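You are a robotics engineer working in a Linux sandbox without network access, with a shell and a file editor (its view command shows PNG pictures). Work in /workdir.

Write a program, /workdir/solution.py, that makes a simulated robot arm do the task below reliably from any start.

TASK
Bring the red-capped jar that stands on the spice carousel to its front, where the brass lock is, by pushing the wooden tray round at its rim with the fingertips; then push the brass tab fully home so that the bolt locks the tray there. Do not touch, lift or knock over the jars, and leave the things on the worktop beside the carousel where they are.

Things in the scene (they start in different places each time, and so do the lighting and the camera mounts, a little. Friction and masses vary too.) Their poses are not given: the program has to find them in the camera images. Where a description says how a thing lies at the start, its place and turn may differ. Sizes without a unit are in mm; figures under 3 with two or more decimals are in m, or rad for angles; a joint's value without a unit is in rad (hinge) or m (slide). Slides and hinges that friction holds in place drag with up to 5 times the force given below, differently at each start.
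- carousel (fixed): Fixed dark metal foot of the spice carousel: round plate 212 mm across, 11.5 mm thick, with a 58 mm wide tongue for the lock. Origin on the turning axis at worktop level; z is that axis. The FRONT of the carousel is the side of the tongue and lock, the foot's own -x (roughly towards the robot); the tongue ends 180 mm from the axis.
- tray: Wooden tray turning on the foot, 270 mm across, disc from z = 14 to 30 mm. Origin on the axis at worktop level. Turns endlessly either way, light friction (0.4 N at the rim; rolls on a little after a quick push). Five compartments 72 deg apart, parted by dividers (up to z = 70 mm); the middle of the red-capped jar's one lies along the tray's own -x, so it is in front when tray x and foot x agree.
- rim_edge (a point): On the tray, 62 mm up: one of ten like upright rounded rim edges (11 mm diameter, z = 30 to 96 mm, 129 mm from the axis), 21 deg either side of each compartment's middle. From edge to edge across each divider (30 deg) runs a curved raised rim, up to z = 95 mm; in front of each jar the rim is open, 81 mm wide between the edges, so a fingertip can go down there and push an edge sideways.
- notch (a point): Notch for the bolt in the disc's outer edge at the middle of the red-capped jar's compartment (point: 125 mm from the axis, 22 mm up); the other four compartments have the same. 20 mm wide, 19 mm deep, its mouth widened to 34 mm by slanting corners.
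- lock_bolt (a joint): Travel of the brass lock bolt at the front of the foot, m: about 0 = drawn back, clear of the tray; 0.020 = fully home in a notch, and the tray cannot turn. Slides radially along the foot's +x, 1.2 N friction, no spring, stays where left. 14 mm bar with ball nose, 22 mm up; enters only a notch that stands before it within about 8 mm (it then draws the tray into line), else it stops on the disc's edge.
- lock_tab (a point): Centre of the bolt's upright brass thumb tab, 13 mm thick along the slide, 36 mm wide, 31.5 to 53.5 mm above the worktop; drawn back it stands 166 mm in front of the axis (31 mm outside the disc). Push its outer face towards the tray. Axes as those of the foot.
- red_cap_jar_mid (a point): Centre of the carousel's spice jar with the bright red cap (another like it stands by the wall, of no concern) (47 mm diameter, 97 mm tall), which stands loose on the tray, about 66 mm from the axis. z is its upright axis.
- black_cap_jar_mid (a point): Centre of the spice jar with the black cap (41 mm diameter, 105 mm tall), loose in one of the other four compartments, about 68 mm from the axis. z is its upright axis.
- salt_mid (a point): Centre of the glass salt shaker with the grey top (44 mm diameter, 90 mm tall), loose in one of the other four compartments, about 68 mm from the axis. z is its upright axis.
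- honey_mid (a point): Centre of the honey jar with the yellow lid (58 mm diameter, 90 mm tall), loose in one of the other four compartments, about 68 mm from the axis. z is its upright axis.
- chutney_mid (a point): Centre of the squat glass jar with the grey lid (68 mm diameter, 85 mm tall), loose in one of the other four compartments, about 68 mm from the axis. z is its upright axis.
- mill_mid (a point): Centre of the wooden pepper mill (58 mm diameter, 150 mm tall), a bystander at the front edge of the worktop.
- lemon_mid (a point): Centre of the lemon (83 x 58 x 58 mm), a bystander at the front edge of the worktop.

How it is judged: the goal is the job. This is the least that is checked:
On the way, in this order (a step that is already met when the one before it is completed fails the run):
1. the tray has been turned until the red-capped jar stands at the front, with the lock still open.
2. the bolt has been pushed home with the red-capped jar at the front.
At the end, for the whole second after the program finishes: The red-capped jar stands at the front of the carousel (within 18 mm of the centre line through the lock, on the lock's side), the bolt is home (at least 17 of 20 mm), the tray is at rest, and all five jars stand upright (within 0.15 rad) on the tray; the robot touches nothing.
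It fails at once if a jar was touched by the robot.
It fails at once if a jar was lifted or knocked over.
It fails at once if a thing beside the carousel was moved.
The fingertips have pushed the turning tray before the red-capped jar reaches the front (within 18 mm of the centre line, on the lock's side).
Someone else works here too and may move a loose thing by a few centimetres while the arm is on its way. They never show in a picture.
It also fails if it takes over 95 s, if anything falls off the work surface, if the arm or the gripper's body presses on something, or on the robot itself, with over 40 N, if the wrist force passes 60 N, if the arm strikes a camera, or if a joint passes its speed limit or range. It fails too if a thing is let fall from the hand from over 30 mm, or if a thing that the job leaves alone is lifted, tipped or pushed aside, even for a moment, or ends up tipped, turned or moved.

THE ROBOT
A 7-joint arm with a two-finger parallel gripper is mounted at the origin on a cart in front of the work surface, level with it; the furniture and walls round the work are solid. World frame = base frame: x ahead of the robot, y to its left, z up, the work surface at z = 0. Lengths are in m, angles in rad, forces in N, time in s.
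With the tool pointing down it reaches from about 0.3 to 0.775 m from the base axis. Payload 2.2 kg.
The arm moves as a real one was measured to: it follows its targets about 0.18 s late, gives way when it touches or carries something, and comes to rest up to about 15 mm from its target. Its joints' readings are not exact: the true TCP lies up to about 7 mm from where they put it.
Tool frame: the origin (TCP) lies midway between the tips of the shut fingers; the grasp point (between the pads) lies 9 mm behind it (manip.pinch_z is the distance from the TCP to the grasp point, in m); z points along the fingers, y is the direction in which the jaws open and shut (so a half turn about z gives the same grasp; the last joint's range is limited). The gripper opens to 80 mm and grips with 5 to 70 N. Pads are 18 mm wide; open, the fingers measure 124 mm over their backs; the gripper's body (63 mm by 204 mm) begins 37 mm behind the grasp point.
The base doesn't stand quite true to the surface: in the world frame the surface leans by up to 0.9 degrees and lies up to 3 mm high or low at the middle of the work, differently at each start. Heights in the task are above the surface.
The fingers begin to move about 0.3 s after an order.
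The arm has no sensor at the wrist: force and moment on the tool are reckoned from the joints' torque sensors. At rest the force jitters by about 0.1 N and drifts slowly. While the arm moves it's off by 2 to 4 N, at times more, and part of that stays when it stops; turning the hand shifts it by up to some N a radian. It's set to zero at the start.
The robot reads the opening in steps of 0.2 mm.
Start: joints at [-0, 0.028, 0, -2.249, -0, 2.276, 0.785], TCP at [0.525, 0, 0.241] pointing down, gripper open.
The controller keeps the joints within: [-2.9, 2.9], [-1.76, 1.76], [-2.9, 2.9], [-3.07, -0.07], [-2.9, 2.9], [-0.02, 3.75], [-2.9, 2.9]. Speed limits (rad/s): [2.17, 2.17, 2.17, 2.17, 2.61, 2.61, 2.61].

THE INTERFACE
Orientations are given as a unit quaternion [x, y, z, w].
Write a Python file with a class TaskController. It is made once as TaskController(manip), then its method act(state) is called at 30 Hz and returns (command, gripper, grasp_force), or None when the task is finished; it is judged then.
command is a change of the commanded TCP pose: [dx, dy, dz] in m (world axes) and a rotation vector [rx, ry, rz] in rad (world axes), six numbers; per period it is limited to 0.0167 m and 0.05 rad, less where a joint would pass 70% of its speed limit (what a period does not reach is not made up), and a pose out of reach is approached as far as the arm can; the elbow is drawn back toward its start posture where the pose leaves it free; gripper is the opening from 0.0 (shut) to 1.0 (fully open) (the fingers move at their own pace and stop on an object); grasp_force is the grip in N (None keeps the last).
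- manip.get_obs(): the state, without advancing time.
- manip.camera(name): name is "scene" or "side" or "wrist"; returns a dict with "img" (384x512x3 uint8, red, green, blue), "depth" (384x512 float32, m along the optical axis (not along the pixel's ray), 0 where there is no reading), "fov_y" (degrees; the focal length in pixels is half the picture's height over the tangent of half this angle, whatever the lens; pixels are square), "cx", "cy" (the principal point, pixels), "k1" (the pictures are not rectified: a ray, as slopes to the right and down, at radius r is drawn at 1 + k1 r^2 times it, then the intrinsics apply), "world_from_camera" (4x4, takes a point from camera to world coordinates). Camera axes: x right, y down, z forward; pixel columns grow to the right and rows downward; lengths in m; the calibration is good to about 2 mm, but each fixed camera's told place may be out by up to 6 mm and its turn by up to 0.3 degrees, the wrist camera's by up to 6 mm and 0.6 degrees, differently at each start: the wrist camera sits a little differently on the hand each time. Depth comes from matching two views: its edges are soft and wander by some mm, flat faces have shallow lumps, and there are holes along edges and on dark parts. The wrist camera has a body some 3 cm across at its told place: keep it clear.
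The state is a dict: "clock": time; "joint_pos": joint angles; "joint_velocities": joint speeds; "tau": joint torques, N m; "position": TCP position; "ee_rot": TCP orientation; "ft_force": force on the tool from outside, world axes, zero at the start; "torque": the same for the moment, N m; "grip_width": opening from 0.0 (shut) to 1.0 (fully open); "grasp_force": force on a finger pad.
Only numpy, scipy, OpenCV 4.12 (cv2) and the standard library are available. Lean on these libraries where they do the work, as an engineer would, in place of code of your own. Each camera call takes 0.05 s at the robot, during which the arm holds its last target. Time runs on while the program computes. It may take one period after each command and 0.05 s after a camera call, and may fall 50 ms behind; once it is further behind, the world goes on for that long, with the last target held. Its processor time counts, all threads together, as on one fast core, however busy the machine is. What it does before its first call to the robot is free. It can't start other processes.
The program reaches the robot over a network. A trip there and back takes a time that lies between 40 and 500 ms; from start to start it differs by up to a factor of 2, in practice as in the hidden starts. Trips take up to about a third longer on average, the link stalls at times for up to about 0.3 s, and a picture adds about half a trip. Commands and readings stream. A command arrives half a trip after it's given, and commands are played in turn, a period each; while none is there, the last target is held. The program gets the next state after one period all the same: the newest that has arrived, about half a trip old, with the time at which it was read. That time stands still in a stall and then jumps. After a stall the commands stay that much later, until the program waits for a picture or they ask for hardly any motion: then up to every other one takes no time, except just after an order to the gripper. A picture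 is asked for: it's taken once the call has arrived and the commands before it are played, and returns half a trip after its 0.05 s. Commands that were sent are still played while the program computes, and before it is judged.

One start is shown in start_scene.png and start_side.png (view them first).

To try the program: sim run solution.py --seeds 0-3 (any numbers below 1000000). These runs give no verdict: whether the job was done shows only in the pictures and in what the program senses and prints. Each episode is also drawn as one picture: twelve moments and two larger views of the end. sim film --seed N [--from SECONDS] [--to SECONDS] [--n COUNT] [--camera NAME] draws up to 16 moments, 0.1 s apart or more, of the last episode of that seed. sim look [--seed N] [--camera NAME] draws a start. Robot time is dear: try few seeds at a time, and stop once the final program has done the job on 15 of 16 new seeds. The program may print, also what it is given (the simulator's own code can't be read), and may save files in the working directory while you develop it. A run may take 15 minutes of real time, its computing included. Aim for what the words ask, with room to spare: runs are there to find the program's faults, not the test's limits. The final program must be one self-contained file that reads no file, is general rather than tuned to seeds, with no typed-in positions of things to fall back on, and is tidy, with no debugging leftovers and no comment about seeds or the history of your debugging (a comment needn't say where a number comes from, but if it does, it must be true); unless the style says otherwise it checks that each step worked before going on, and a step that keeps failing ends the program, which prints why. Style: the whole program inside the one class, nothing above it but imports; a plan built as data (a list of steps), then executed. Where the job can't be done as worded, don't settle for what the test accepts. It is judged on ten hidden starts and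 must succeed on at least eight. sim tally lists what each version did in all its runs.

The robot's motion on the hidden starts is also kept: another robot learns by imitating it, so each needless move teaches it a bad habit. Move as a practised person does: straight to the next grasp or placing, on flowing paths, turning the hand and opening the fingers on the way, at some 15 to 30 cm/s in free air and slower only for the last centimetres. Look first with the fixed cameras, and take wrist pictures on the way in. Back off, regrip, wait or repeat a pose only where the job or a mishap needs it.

View /workdir/start_scene.png

View /workdir/start_side.png

```bash
cd /workdir; ls -la; sim --help; sim run --help; sim look --help; sim film --help; python -V; nproc
```

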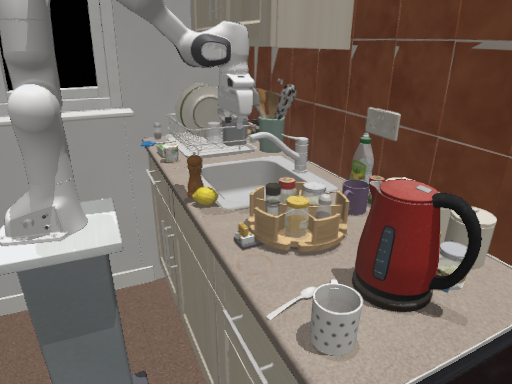

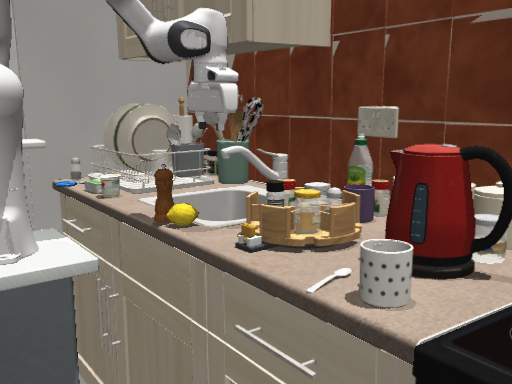

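```text
total 508
drwxr-xr-x  3 agent agent   4096 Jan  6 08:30 .
drwxr-xr-x 23 root  root    4096 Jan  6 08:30 ..
drwxr-xr-x  2 agent agent   4096 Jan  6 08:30 pics
-rw-r--r--  1 agent agent 250298 Jan  1  1970 start_scene.png
-rw-r--r--  1 agent agent 252713 Jan  1  1970 start_side.png
usage: sim [-h] {run,look,film,tally} ...

positional arguments:
  {run,look,film,tally}

options:
  -h, --help            show this help message and exit
usage: sim run [-h] [--seeds SEEDS] [--film] program

positional arguments:
  program

options:
  -h, --help     show this help message and exit
  --seeds SEEDS
  --film
usage: sim look [-h] [--seed SEED] [--camera CAMERA]

options:
  -h, --help       show this help message and exit
  --seed SEED
  --camera CAMERA
usage: sim film [-h] [--seed SEED] [--from START] [--to STOP] [--n N]
                [--camera CAMERA]

options:
  -h, --help       show this help message and exit
  --seed SEED
  --from START
  --to STOP
  --n N
  --camera CAMERA
Python 3.13.15
4
```

```bash
cd /workdir; mkdir -p dev data; cat > dev/cap.py <<'E'
import numpy as np, pickle, time, os
class TaskController:
    def __init__(s, manip):
        s.m=manip
        print([a for a in dir(manip) if not a.startswith('_')], manip.pinch_z)
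    def act(s, st):
        print(st)
        d={'st':st}
        for n in ('scene','side','wrist'):
            d[n]=s.m.camera(n); print(n, s.m.get_obs()['clock'])
        k=len([f for f in os.listdir('/workdir/data') if f.startswith('cap')])
        pickle.dump(d,open('/workdir/data/cap%d.pkl'%k,'wb'))
        return None
E
time sim run dev/cap.py --seeds 0-5; ls data pics
```

```text
seed 0: ran (1.78 s)
  peaks (forces smoothed over 0.04 s; joint_speed as a share of its limit): {'wrist_N': 0.06, 'joint_speed': 0.0}
  printed:
    ['MotionError', 'camera', 'get_obs', 'pinch_z'] 0.0088
    {'clock': 0.0, 'joint_pos': array([-1.04704165e-04,  2.67312062e-02,  1.09309980e-04, -2.24791563e+00,
           -2.53659352e-07,  2.27616402e+00,  7.85409225e-01]), 'joint_velocities': array([-0.00184008, -0.00076294, -0.00140177, -0.00057312,  0.00091004,
            0.00296199,  0.0003565 ]), 'tau': array([ -0.26541347, -28.90380026,  -0.2015718 ,  20.7013947 ,
             0.47765883,   2.21523739,   0.22023014]), 'position': array([5.25384262e-01, 2.63730816e-06, 2.42001526e-01]), 'ee_rot': array([ 9.99999712e-01, -3.74453854e-06,  7.58587771e-04, -1.37055867e-06]), 'ft_force': array([0., 0., 0.]), 'torque': array([-0.00156379, -0.00101152, -0.00235219]), 'grasp_force': 0.0, 'grip_width': 1.0002484472049689}
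    scene 0.1167
    side 0.2667
    wrist 0.45
seed 1: ran (1.77 s)
  peaks (forces smoothed over 0.04 s; joint_speed as a share of its limit): {'wrist_N': 0.03, 'joint_speed': 0.0}
  printed:
    ['MotionError', 'camera', 'get_obs', 'pinch_z'] 0.0088
    {'clock': 0.0, 'joint_pos': array([-9.87437488e-05,  2.67430011e-02,  1.01160053e-04, -2.24791979e+00,
            1.55901103e-06,  2.27618242e+00,  7.85397679e-01]), 'joint_velocities': array([-0.00155357,  0.00018969,  0.00242538,  0.00230594,  0.00153928,
            0.00154208,  0.0008051 ]), 'tau': array([-7.15815804e-03, -2.86104811e+01,  5.84853198e-02,  2.08536325e+01,
            4.99772912e-01,  2.24472157e+00,  2.19367361e-01]), 'position': array([5.25385541e-01, 1.66789293e-06, 2.41995152e-01]), 'ee_rot': array([ 9.99999711e-01,  3.47772041e-07,  7.59818259e-04, -1.94752902e-06]), 'ft_force': array([0., 0., 0.]), 'torque': array([ 0.00232116, -0.00531071,  0.00157123]), 'grasp_force': 0.0, 'grip_width': 1.0002484472049689}
    scene 0.1083
    side 0.2917
    wrist 0.425
seed 2: ran (1.83 s)
  peaks (forces smoothed over 0.04 s; joint_speed as a share of its limit): {'wrist_N': 0.06, 'joint_speed': 0.0}
  printed:
    ['MotionError', 'camera', 'get_obs', 'pinch_z'] 0.0088
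    {'clock': 0.0, 'joint_pos': array([-9.09045836e-05,  2.67357667e-02,  1.05020726e-04, -2.24791661e+00,
           -4.81280540e-06,  2.27618422e+00,  7.85401505e-01]), 'joint_velocities': array([ 0.00117315,  0.00066301,  0.0010693 , -0.00182143,  0.00069362,
            0.00037709,  0.00035919]), 'tau': array([ -0.32299707, -28.9657798 ,  -0.27995132,  20.67041465,
             0.48311196,   2.21164339,   0.19635675]), 'position': array([5.25387877e-01, 7.12358493e-06, 2.42000490e-01]), 'ee_rot': array([9.99999707e-01, 6.34768702e-06, 7.65921235e-04, 4.22481997e-07]), 'ft_force': array([0., 0., 0.]), 'torque': array([ 0.00058458,  0.00304978, -0.00166102]), 'grasp_force': 0.0, 'grip_width': 1.0002484472049689}
    scene 0.2167
    side 0.35
    wrist 0.4917
seed 3: ran (1.67 s)
  peaks (forces smoothed over 0.04 s; joint_speed as a share of its limit): {'wrist_N': 0.06, 'joint_speed': 0.0}
  printed:
    ['MotionError', 'camera', 'get_obs', 'pinch_z'] 0.0088
    {'clock': 0.0, 'joint_pos': array([-9.64931275e-05,  2.67287656e-02,  9.90171293e-05, -2.24792037e+00,
            9.41074954e-06,  2.27617301e+00,  7.85403525e-01]), 'joint_velocities': array([ 1.91660026e-04,  1.52834465e-03, -1.68464086e-04, -8.32617753e-04,
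            9.50559072e-05, -9.01124467e-04,  6.72568120e-05]), 'tau': array([ -0.10825727, -29.22688225,  -0.08255885,  20.52181854,
             0.47575849,   2.20245586,   0.2249362 ]), 'position': array([5.25384539e-01, 2.58197010e-06, 2.42001547e-01]), 'ee_rot': array([ 9.99999710e-01, -5.06363965e-06,  7.61938245e-04, -4.91141844e-06]), 'ft_force': array([0., 0., 0.]), 'torque': array([-0.00154483, -0.0021476 , -0.00328405]), 'grasp_force': 0.0, 'grip_width': 1.0002484472049689}
    scene 0.1
    side 0.2417
    wrist 0.35
seed 4: ran (1.7 s)
  peaks (forces smoothed over 0.04 s; joint_speed as a share of its limit): {'wrist_N': 0.04, 'joint_speed': 0.0}
  printed:
    ['MotionError', 'camera', 'get_obs', 'pinch_z'] 0.0088
    {'clock': 0.0, 'joint_pos': array([-9.76834256e-05,  2.67406148e-02,  1.03160966e-04, -2.24791107e+00,
            2.89618688e-06,  2.27617699e+00,  7.85390496e-01]), 'joint_velocities': array([-4.82006817e-04, -5.85921810e-04, -6.10632727e-04,  1.18561840e-04,
            5.91334567e-04, -6.04482404e-04,  9.74084947e-05]), 'tau': array([  0.05492863, -28.73008444,   0.084401  ,  20.79420351,
             0.47343736,   2.26051653,   0.19043508]), 'position': array([5.25388097e-01, 3.42757335e-06, 2.41999714e-01]), 'ee_rot': array([ 9.99999709e-01,  5.03651644e-06,  7.62656986e-04, -2.48196418e-06]), 'ft_force': array([0., 0., 0.]), 'torque': array([ 0.00609986, -0.00438117,  0.00655055]), 'grasp_force': 0.0, 'grip_width': 1.0002484472049689}
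    scene 0.1167
    side 0.2417
    wrist 0.3667
seed 5: ran (1.82 s)
  peaks (forces smoothed over 0.04 s; joint_speed as a share of its limit): {'wrist_N': 0.07, 'joint_speed': 0.0}
  printed:
    ['MotionError', 'camera', 'get_obs', 'pinch_z'] 0.0088
    {'clock': 0.0, 'joint_pos': array([-9.63498770e-05,  2.67307913e-02,  1.01692820e-04, -2.24792568e+00,
            4.02987124e-06,  2.27616867e+00,  7.85388678e-01]), 'joint_velocities': array([-0.00090234, -0.00161378,  0.00058171, -0.00051432,  0.00087105,
           -0.00231723, -0.00099765]), 'tau': array([ -0.38184134, -28.92352127,  -0.32985379,  20.66966462,
             0.47033352,   2.21137292,   0.22933736]), 'position': array([5.25381253e-01, 3.47798280e-06, 2.41997789e-01]), 'ee_rot': array([ 9.99999714e-01,  5.51129718e-06,  7.56098946e-04, -2.89295939e-06]), 'ft_force': array([0., 0., 0.]), 'torque': array([-0.00051551,  0.00137985,  0.00221192]), 'grasp_force': 0.0, 'grip_width': 1.0002484472049689}
    scene 0.0917
    side 0.375
    wrist 0.4833
6 run
data:
cap0.pkl
cap1.pkl
cap2.pkl
cap3.pkl
cap4.pkl
cap5.pkl

pics:

real	0m25.680s
user	0m0.033s
sys	0m0.008s
```

```bash
cd /workdir; cat > dev/v.py <<'E'
import pickle,numpy as np,cv2
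np.set_printoptions(precision=3,suppress=True)
rows=[]
for k in range(6):
    d=pickle.load(open(f'data/cap{k}.pkl','rb'))
    rows.append(np.hstack([d[n]['img'] for n in('scene','side','wrist')]))
    if k<2:
      for n in('scene','side','wrist'):
        print(n,{a:b for a,b in d[n].items() if a not in('img','depth')})
cv2.imwrite('a.png',np.vstack(rows[:3])[...,::-1]);cv2.imwrite('b.png',np.vstack(rows[3:])[...,::-1])
E
python dev/v.py; python -c "import matplotlib"
```

View /workdir/a.png

View /workdir/b.png

```text
scene {'fov_y': 56.21454361779057, 'cx': 266.9830248016589, 'cy': 189.38140607698725, 'k1': -0.07114829843160643, 'world_from_camera': array([[ 0.918, -0.102,  0.383,  0.137],
       [-0.395, -0.324,  0.86 , -1.049],
       [ 0.037, -0.941, -0.338,  0.44 ],
       [ 0.   ,  0.   ,  0.   ,  1.   ]])}
side {'fov_y': 39.951754233897795, 'cx': 256.79802436464246, 'cy': 193.5754294275933, 'k1': 0.06280453940472477, 'world_from_camera': array([[ 0.807, -0.082,  0.584, -0.228],
       [-0.589, -0.179,  0.788, -1.199],
       [ 0.04 , -0.98 , -0.192,  0.32 ],
       [ 0.   ,  0.   ,  0.   ,  1.   ]])}
wrist {'fov_y': 56.50512748104048, 'cx': 250.84605667167946, 'cy': 192.32571370542297, 'k1': -0.030723159527660474, 'world_from_camera': array([[-0.001, -0.944, -0.33 ,  0.596],
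       [-1.   ,  0.001, -0.001,  0.012],
       [ 0.001,  0.33 , -0.944,  0.333],
       [ 0.   ,  0.   ,  0.   ,  1.   ]])}
scene {'fov_y': 56.21454361779057, 'cx': 266.9830248016589, 'cy': 189.38140607698725, 'k1': -0.07114829843160643, 'world_from_camera': array([[ 0.908, -0.17 ,  0.383,  0.139],
       [-0.418, -0.293,  0.86 , -1.062],
       [-0.034, -0.941, -0.337,  0.435],
       [ 0.   ,  0.   ,  0.   ,  1.   ]])}
side {'fov_y': 39.951754233897795, 'cx': 256.79802436464246, 'cy': 193.5754294275933, 'k1': 0.06280453940472477, 'world_from_camera': array([[ 0.799, -0.13 ,  0.587, -0.223],
       [-0.601, -0.127,  0.789, -1.198],
       [-0.028, -0.983, -0.18 ,  0.317],
       [ 0.   ,  0.   ,  0.   ,  1.   ]])}
wrist {'fov_y': 56.50512748104048, 'cx': 250.84605667167946, 'cy': 192.32571370542297, 'k1': -0.030723159527660474, 'world_from_camera': array([[-0.001, -0.944, -0.33 ,  0.596],
       [-1.   ,  0.001, -0.001,  0.012],
       [ 0.001,  0.33 , -0.944,  0.333],
       [ 0.   ,  0.   ,  0.   ,  1.   ]])}
Traceback (most recent call last):
  File "<string>", line 1, in <module>
    import matplotlib
ModuleNotFoundError: No module named 'matplotlib'
```

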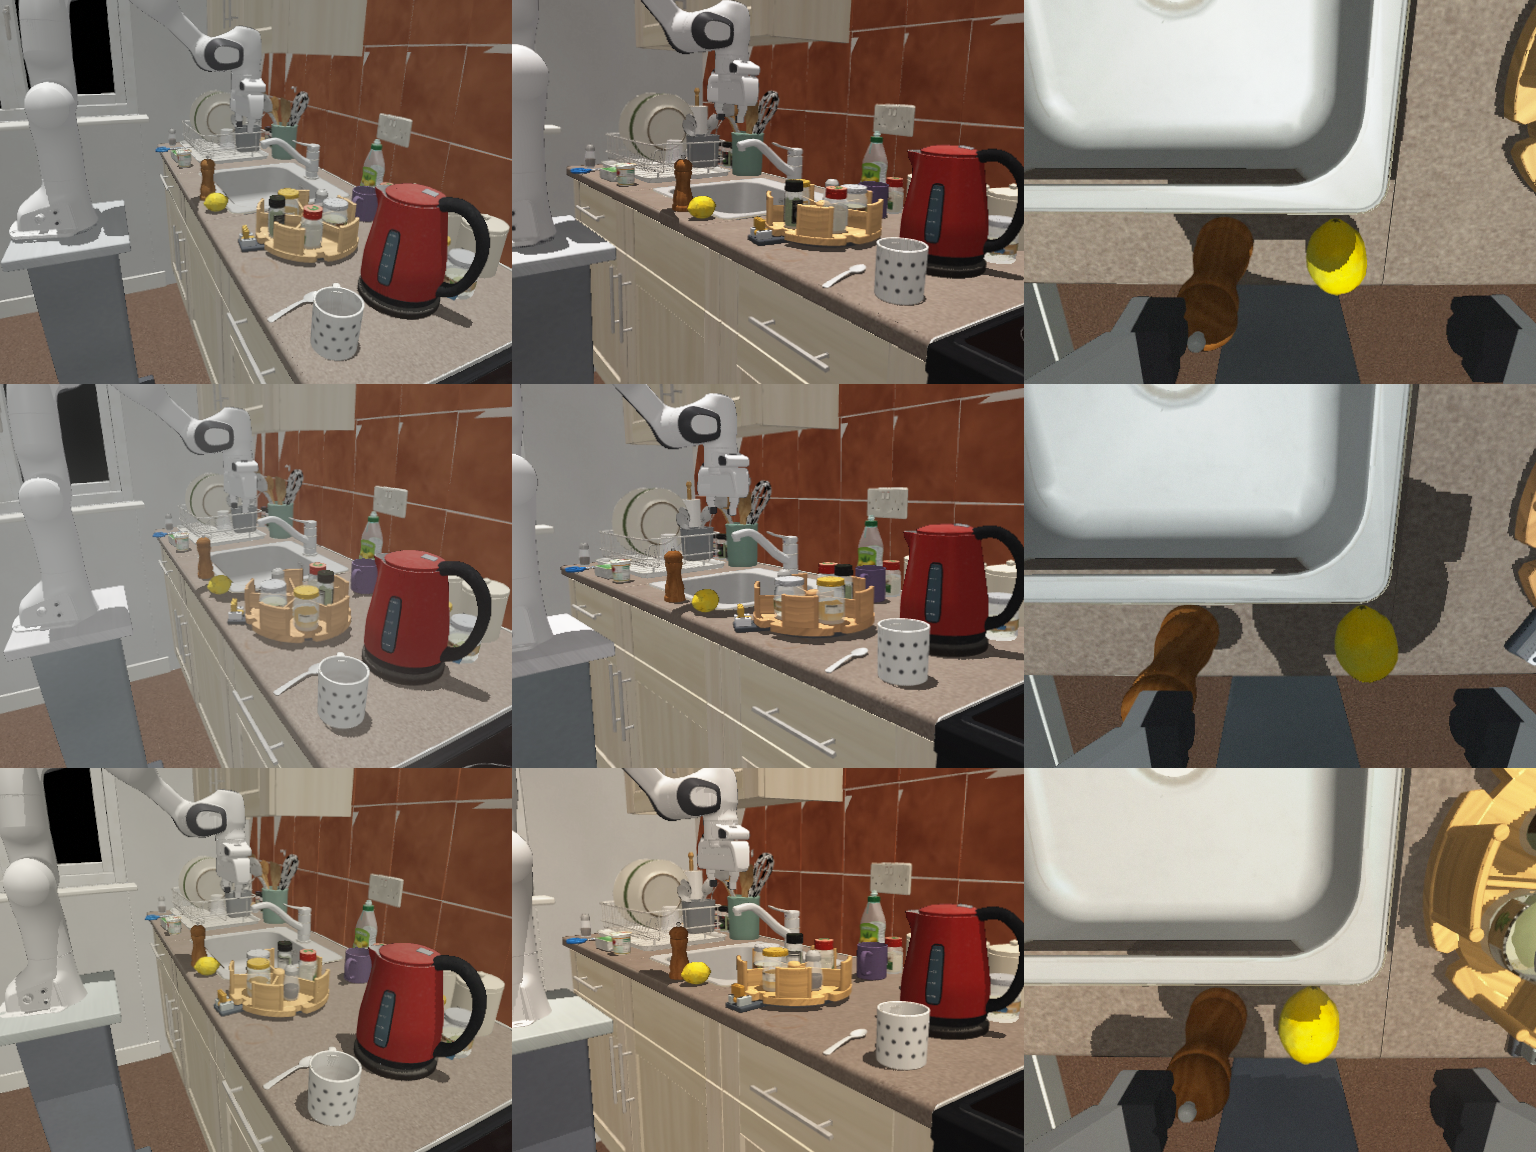

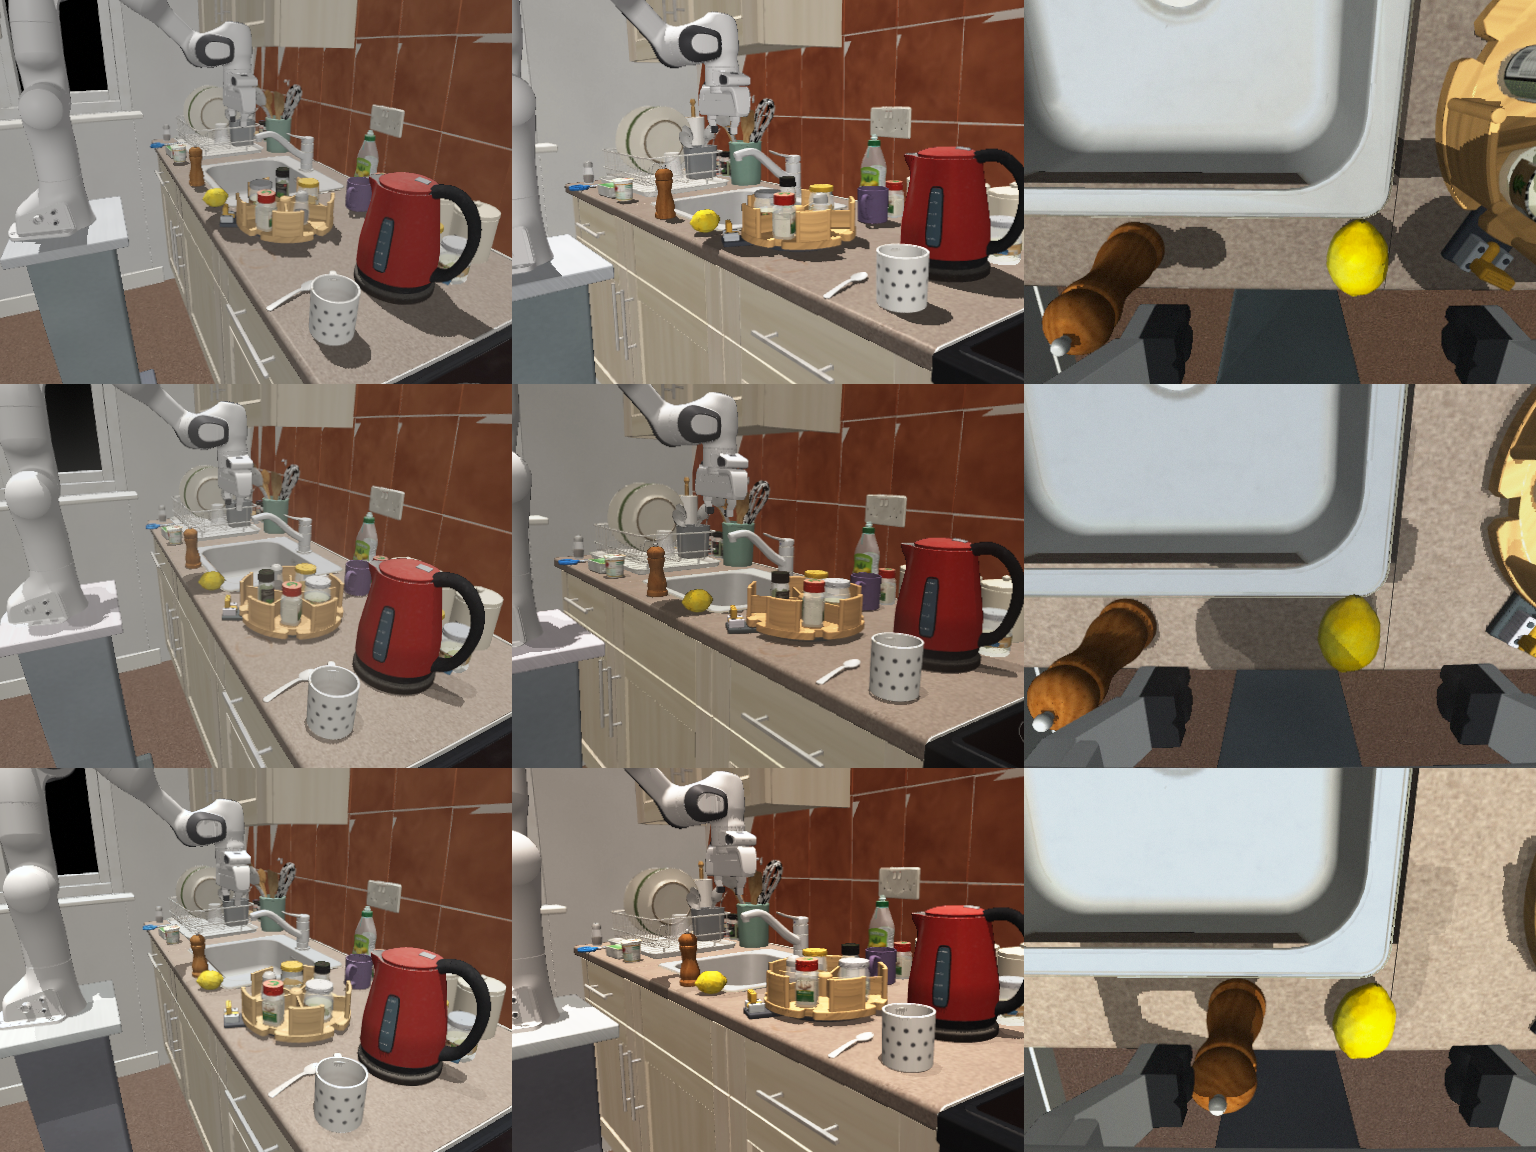

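```bash
cd /workdir; cat > dev/u.py <<'E'
import pickle,numpy as np,cv2
np.set_printoptions(precision=4,suppress=True,linewidth=160)
def cloud(c):
    h,w=c['depth'].shape
    f=h/2/np.tan(np.radians(c['fov_y'])/2)
    u,v=np.meshgrid(np.arange(w),np.arange(h))
    x=(u-c['cx'])/f;y=(v-c['cy'])/f
    a,b=x,y
    for _ in range(5):
        s=1+c['k1']*(a*a+b*b);a,b=x/s,y/s
    d=c['depth'];T=c['world_from_camera']
    P=np.stack([a*d,b*d,d],-1)@T[:3,:3].T+T[:3,3]
    return P,d>0
def top(cs,x0=.25,x1=.95,y0=-.7,y1=.1,res=.001,zmax=.35,r=1):
    H,W=int((x1-x0)/res),int((y1-y0)/res)
    im=np.zeros((H,W,3),np.uint8);hm=np.zeros((H,W),np.uint8)
    Ps=[];Cs=[]
    for c in cs:
        P,m=cloud(c);m&=(P[...,2]<zmax)&(P[...,2]>-.03);Ps.append(P[m]);Cs.append(c['img'][m])
    P=np.vstack(Ps);C=np.vstack(Cs);o=np.argsort(P[:,2]);P=P[o];C=C[o]
    i=((x1-P[:,0])/res).astype(int);j=((y1-P[:,1])/res).astype(int)
    m=(i>=0)&(i<H-r)&(j>=0)&(j<W-r)
    ii=np.stack([i[m]+a for a in range(r+1) for b in range(r+1)],1).ravel();jj=np.stack([j[m]+b for a in range(r+1) for b in range(r+1)],1).ravel()
    n=(r+1)**2
    im[ii,jj]=np.repeat(C[m],n,0);hm[ii,jj]=np.repeat(np.clip((P[m,2]+.02)/(zmax+.02)*255,1,255),n)
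    hc=cv2.applyColorMap(hm,cv2.COLORMAP_TURBO);hc[hm==0]=0
    return im[...,::-1].copy(),hc
E
cat > dev/v2.py <<'E'
from u import *
rows=[]
for k in (0,3):
    d=pickle.load(open(f'data/cap{k}.pkl','rb'))
    rows.append(np.hstack(top([d['scene'],d['side'],d['wrist']],zmax=.28)))
cv2.imwrite('a.png',np.vstack(rows))
E
python dev/v2.py; sim look --seed 3 --camera scene; ls pics pics/*
```

View /workdir/a.png

```text
picture: /workdir/pics/look_1.png
pics/look_1.png

pics:
look_1.png
```

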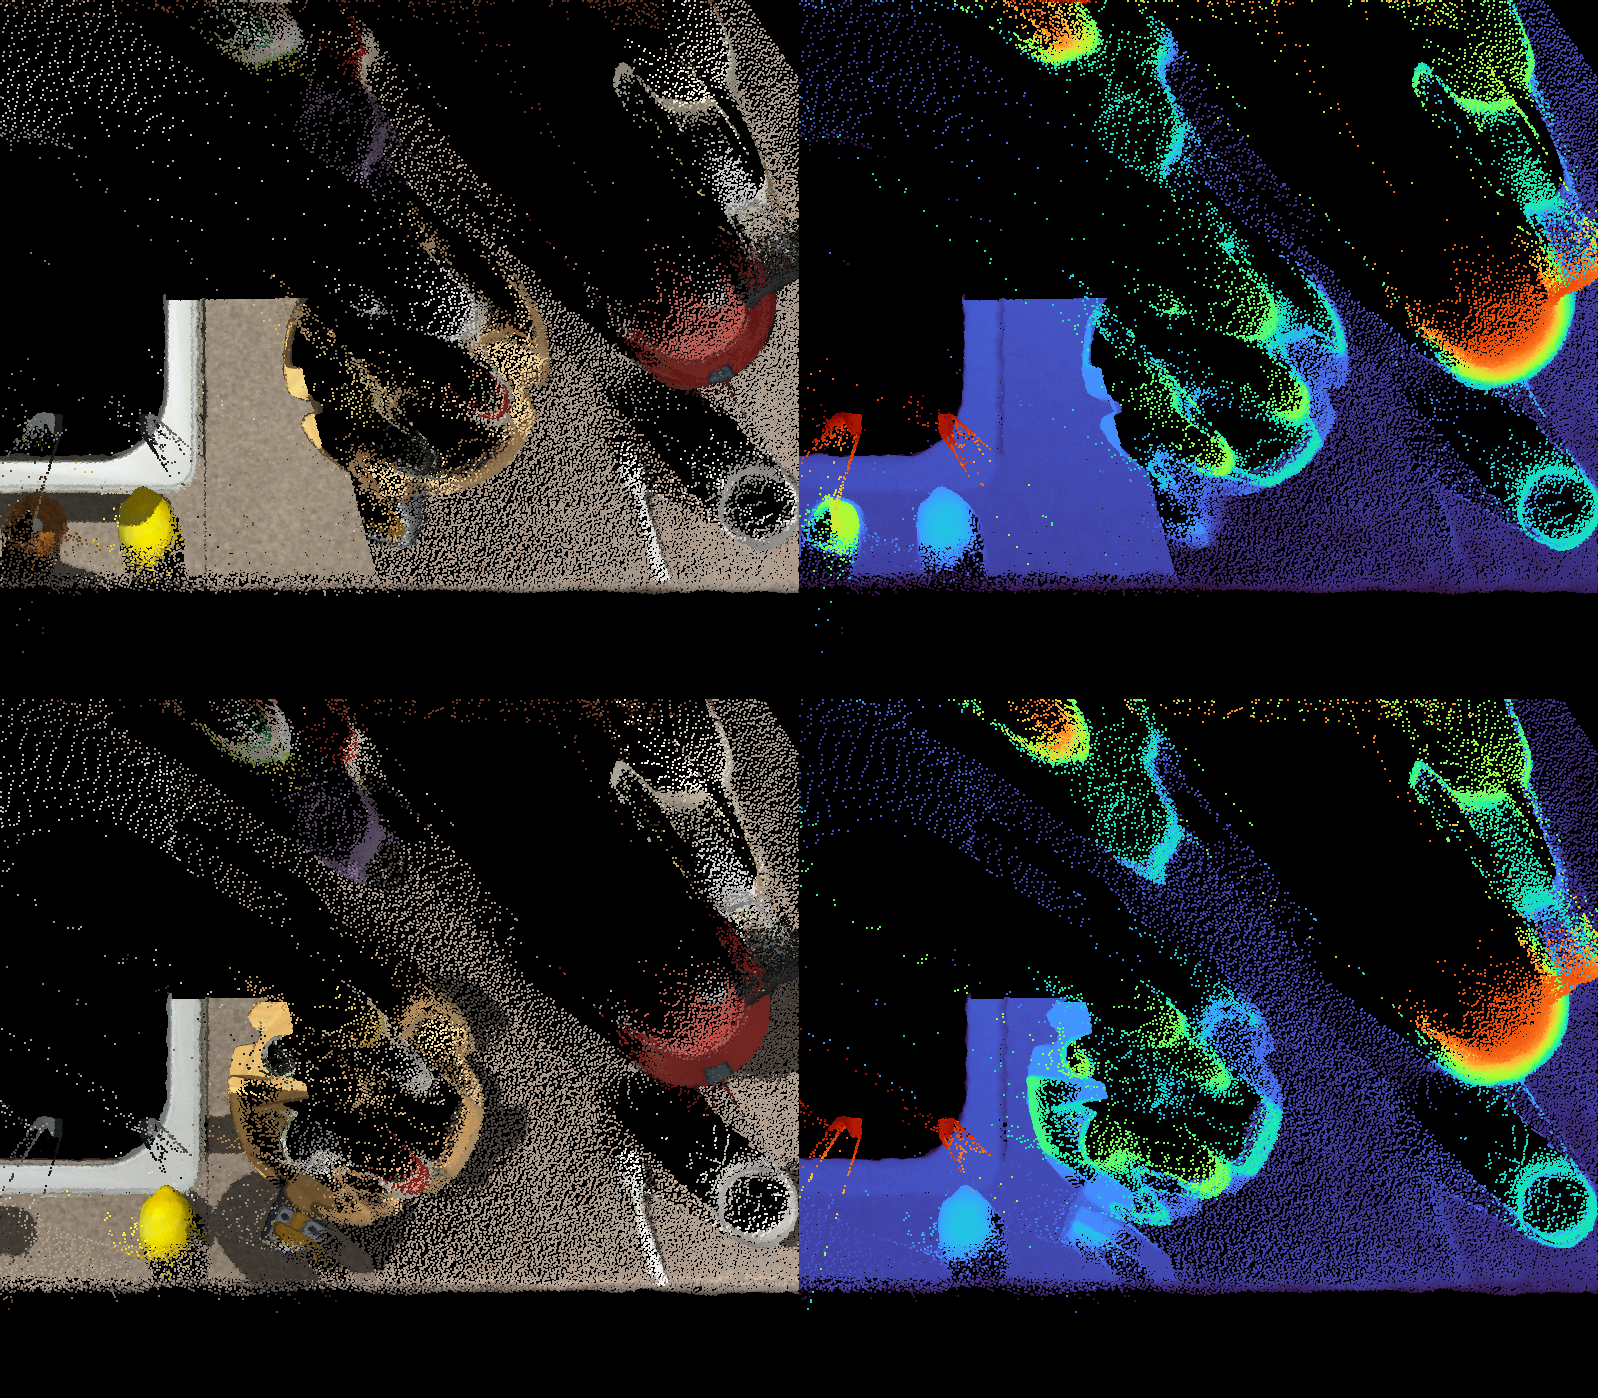

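```bash
cd /workdir; cat > dev/cap2.py <<'E'
import numpy as np, pickle, os, cv2
from scipy.spatial.transform import Rotation as R
def cloud(c):
    h,w=c['depth'].shape
    f=h/2/np.tan(np.radians(c['fov_y'])/2)
    u,v=np.meshgrid(np.arange(w),np.arange(h))
    x=(u-c['cx'])/f;y=(v-c['cy'])/f
    a,b=x,y
    for _ in range(3):
        s=1+c['k1']*(a*a+b*b);a,b=x/s,y/s
    d=c['depth'];T=c['world_from_camera']
    return np.stack([a*d,b*d,d],-1)@T[:3,:3].T+T[:3,3],d>0
class TaskController:
    def __init__(s, manip):
        s.m=manip; s.g=s.run(); s.log=[]; s.pics=[]
    def act(s, st):
        s.st=st
        return next(s.g,None)
    def pose(s,az,r,z,tilt):
        az=np.radians(az)
        return np.r_[s.c+r*np.array([np.cos(az),np.sin(az)]),z], R.from_euler('z',az-np.pi)*R.from_euler('y',-np.radians(tilt))*R.from_euler('x',np.pi)
    def step(s,p,q):
        cmd=np.r_[p-s.p,(q*s.q.inv()).as_rotvec()]; s.p,s.q=p,q
        s.log.append((p,q.as_quat(),s.st))
        return cmd,0.0,20.
    def go(s,p,q,T):
        p0,q0=s.p,s.q; rv=(q*q0.inv()).as_rotvec(); n=int(T*30)
        for i in range(1,n+1):
            t=i/n;u=t**3*(10-15*t+6*t*t)
            yield s.step(p0+u*(p-p0),R.from_rotvec(u*rv)*q0)
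    def wait(s,n):
        for i in range(n): yield s.step(s.p,s.q)
    def pic(s,n='wrist'):
        c=s.m.camera(n); c['name']=n; c['st']=s.m.get_obs(); c['i']=len(s.log); s.pics.append(c); return c
    def run(s):
        s.p=s.st['position'].copy(); s.q=R.from_quat(s.st['ee_rot'])
        pts=[]
        for n in('scene','side'):
            c=s.pic(n);P,m=cloud(c);h=cv2.cvtColor(c['img'],cv2.COLOR_RGB2HSV)
            m&=(h[...,0]>11)&(h[...,0]<24)&(h[...,1]>95)&(P[...,2]>.012)&(P[...,2]<.1)&(P[...,0]>.35)&(P[...,0]<.85)&(P[...,1]<-.1)&(P[...,1]>-.55)
            pts.append(P[m])
        P=np.vstack(pts)[::3]
        G=np.stack(np.meshgrid(np.arange(.45,.75,.005),np.arange(-.45,-.1,.005)),-1).reshape(-1,2)
        from scipy.spatial.distance import cdist
        D=cdist(G,P[:,:2]); s.c=G[np.argmax((abs(D-.131)<.006).sum(1)+.3*(D<.137).sum(1))]; print(s.c)
        s.pic()
        yield from s.go(*s.pose(110,.07,.26,20),2.0)
        s.pic()
        yield from s.wait(20); s.pic()
        yield from s.go(*s.pose(110,.127,.16,12),1.0)
        yield from s.wait(20); s.pic()
        n=75
        for i in range(1,n+1):
            t=i/n;u=t**3*(10-15*t+6*t*t)
            yield s.step(*s.pose(110+100*u,.127,.16,12))
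        yield from s.wait(20); s.pic()
        yield from s.go(*s.pose(165,.2,.14,20),1.2)
        yield from s.wait(20); s.pic()
        k=len([f for f in os.listdir('/workdir/data') if f.startswith('w')])
        pickle.dump(dict(log=s.log,pics=s.pics,c=s.c),open('/workdir/data/w%d.pkl'%k,'wb'))
E
sim run dev/cap2.py --seeds 0-3
cat > dev/v3.py <<'E'
from u import *
for k in range(4):
    d=pickle.load(open(f'data/w{k}.pkl','rb'))
    ps=d['pics'][4:8]
    im=np.hstack([p['img'][...,::-1] for p in ps])
    hh=[]
    for p in ps:
        P,m=cloud(p);h=cv2.applyColorMap(np.clip((P[...,2]+.01)/.2*255,0,255).astype(np.uint8),cv2.COLORMAP_TURBO);h[~m]=0;hh.append(h)
    cv2.imwrite(f'w{k}.png',np.vstack([im,np.hstack(hh)]))
cv2.imwrite('a.png',np.vstack([cv2.imread('w0.png'),cv2.imread('w3.png')]))
E
python dev/v3.py
```

View /workdir/a.png

```text
seed 0: ran (12.24 s, 0.16 s of it while the program computed)
  peaks (forces smoothed over 0.04 s; joint_speed as a share of its limit): {'wrist_N': 1.15, 'joint_speed': 0.64}
  printed:
    [ 0.54 -0.33]
seed 1: ran (12.11 s, 0.11 s of it while the program computed)
  peaks (forces smoothed over 0.04 s; joint_speed as a share of its limit): {'wrist_N': 1.18, 'joint_speed': 0.64}
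  printed:
    [ 0.555 -0.25 ]
seed 2: ran (12.31 s, 0.07 s of it while the program computed)
  peaks (forces smoothed over 0.04 s; joint_speed as a share of its limit): {'wrist_N': 1.4, 'joint_speed': 0.64}
  printed:
    [ 0.56  -0.245]
seed 3: ran (11.82 s, 0.09 s of it while the program computed)
  peaks (forces smoothed over 0.04 s; joint_speed as a share of its limit): {'wrist_N': 1.16, 'joint_speed': 0.64}
  printed:
    [ 0.59  -0.315]
seed 0 drawn, picture: /workdir/pics/film_10_0.png
seed 1 drawn, picture: /workdir/pics/film_10_1.png
seed 2 drawn, picture: /workdir/pics/film_10_2.png
seed 3 drawn, picture: /workdir/pics/film_10_3.png
4 run
```

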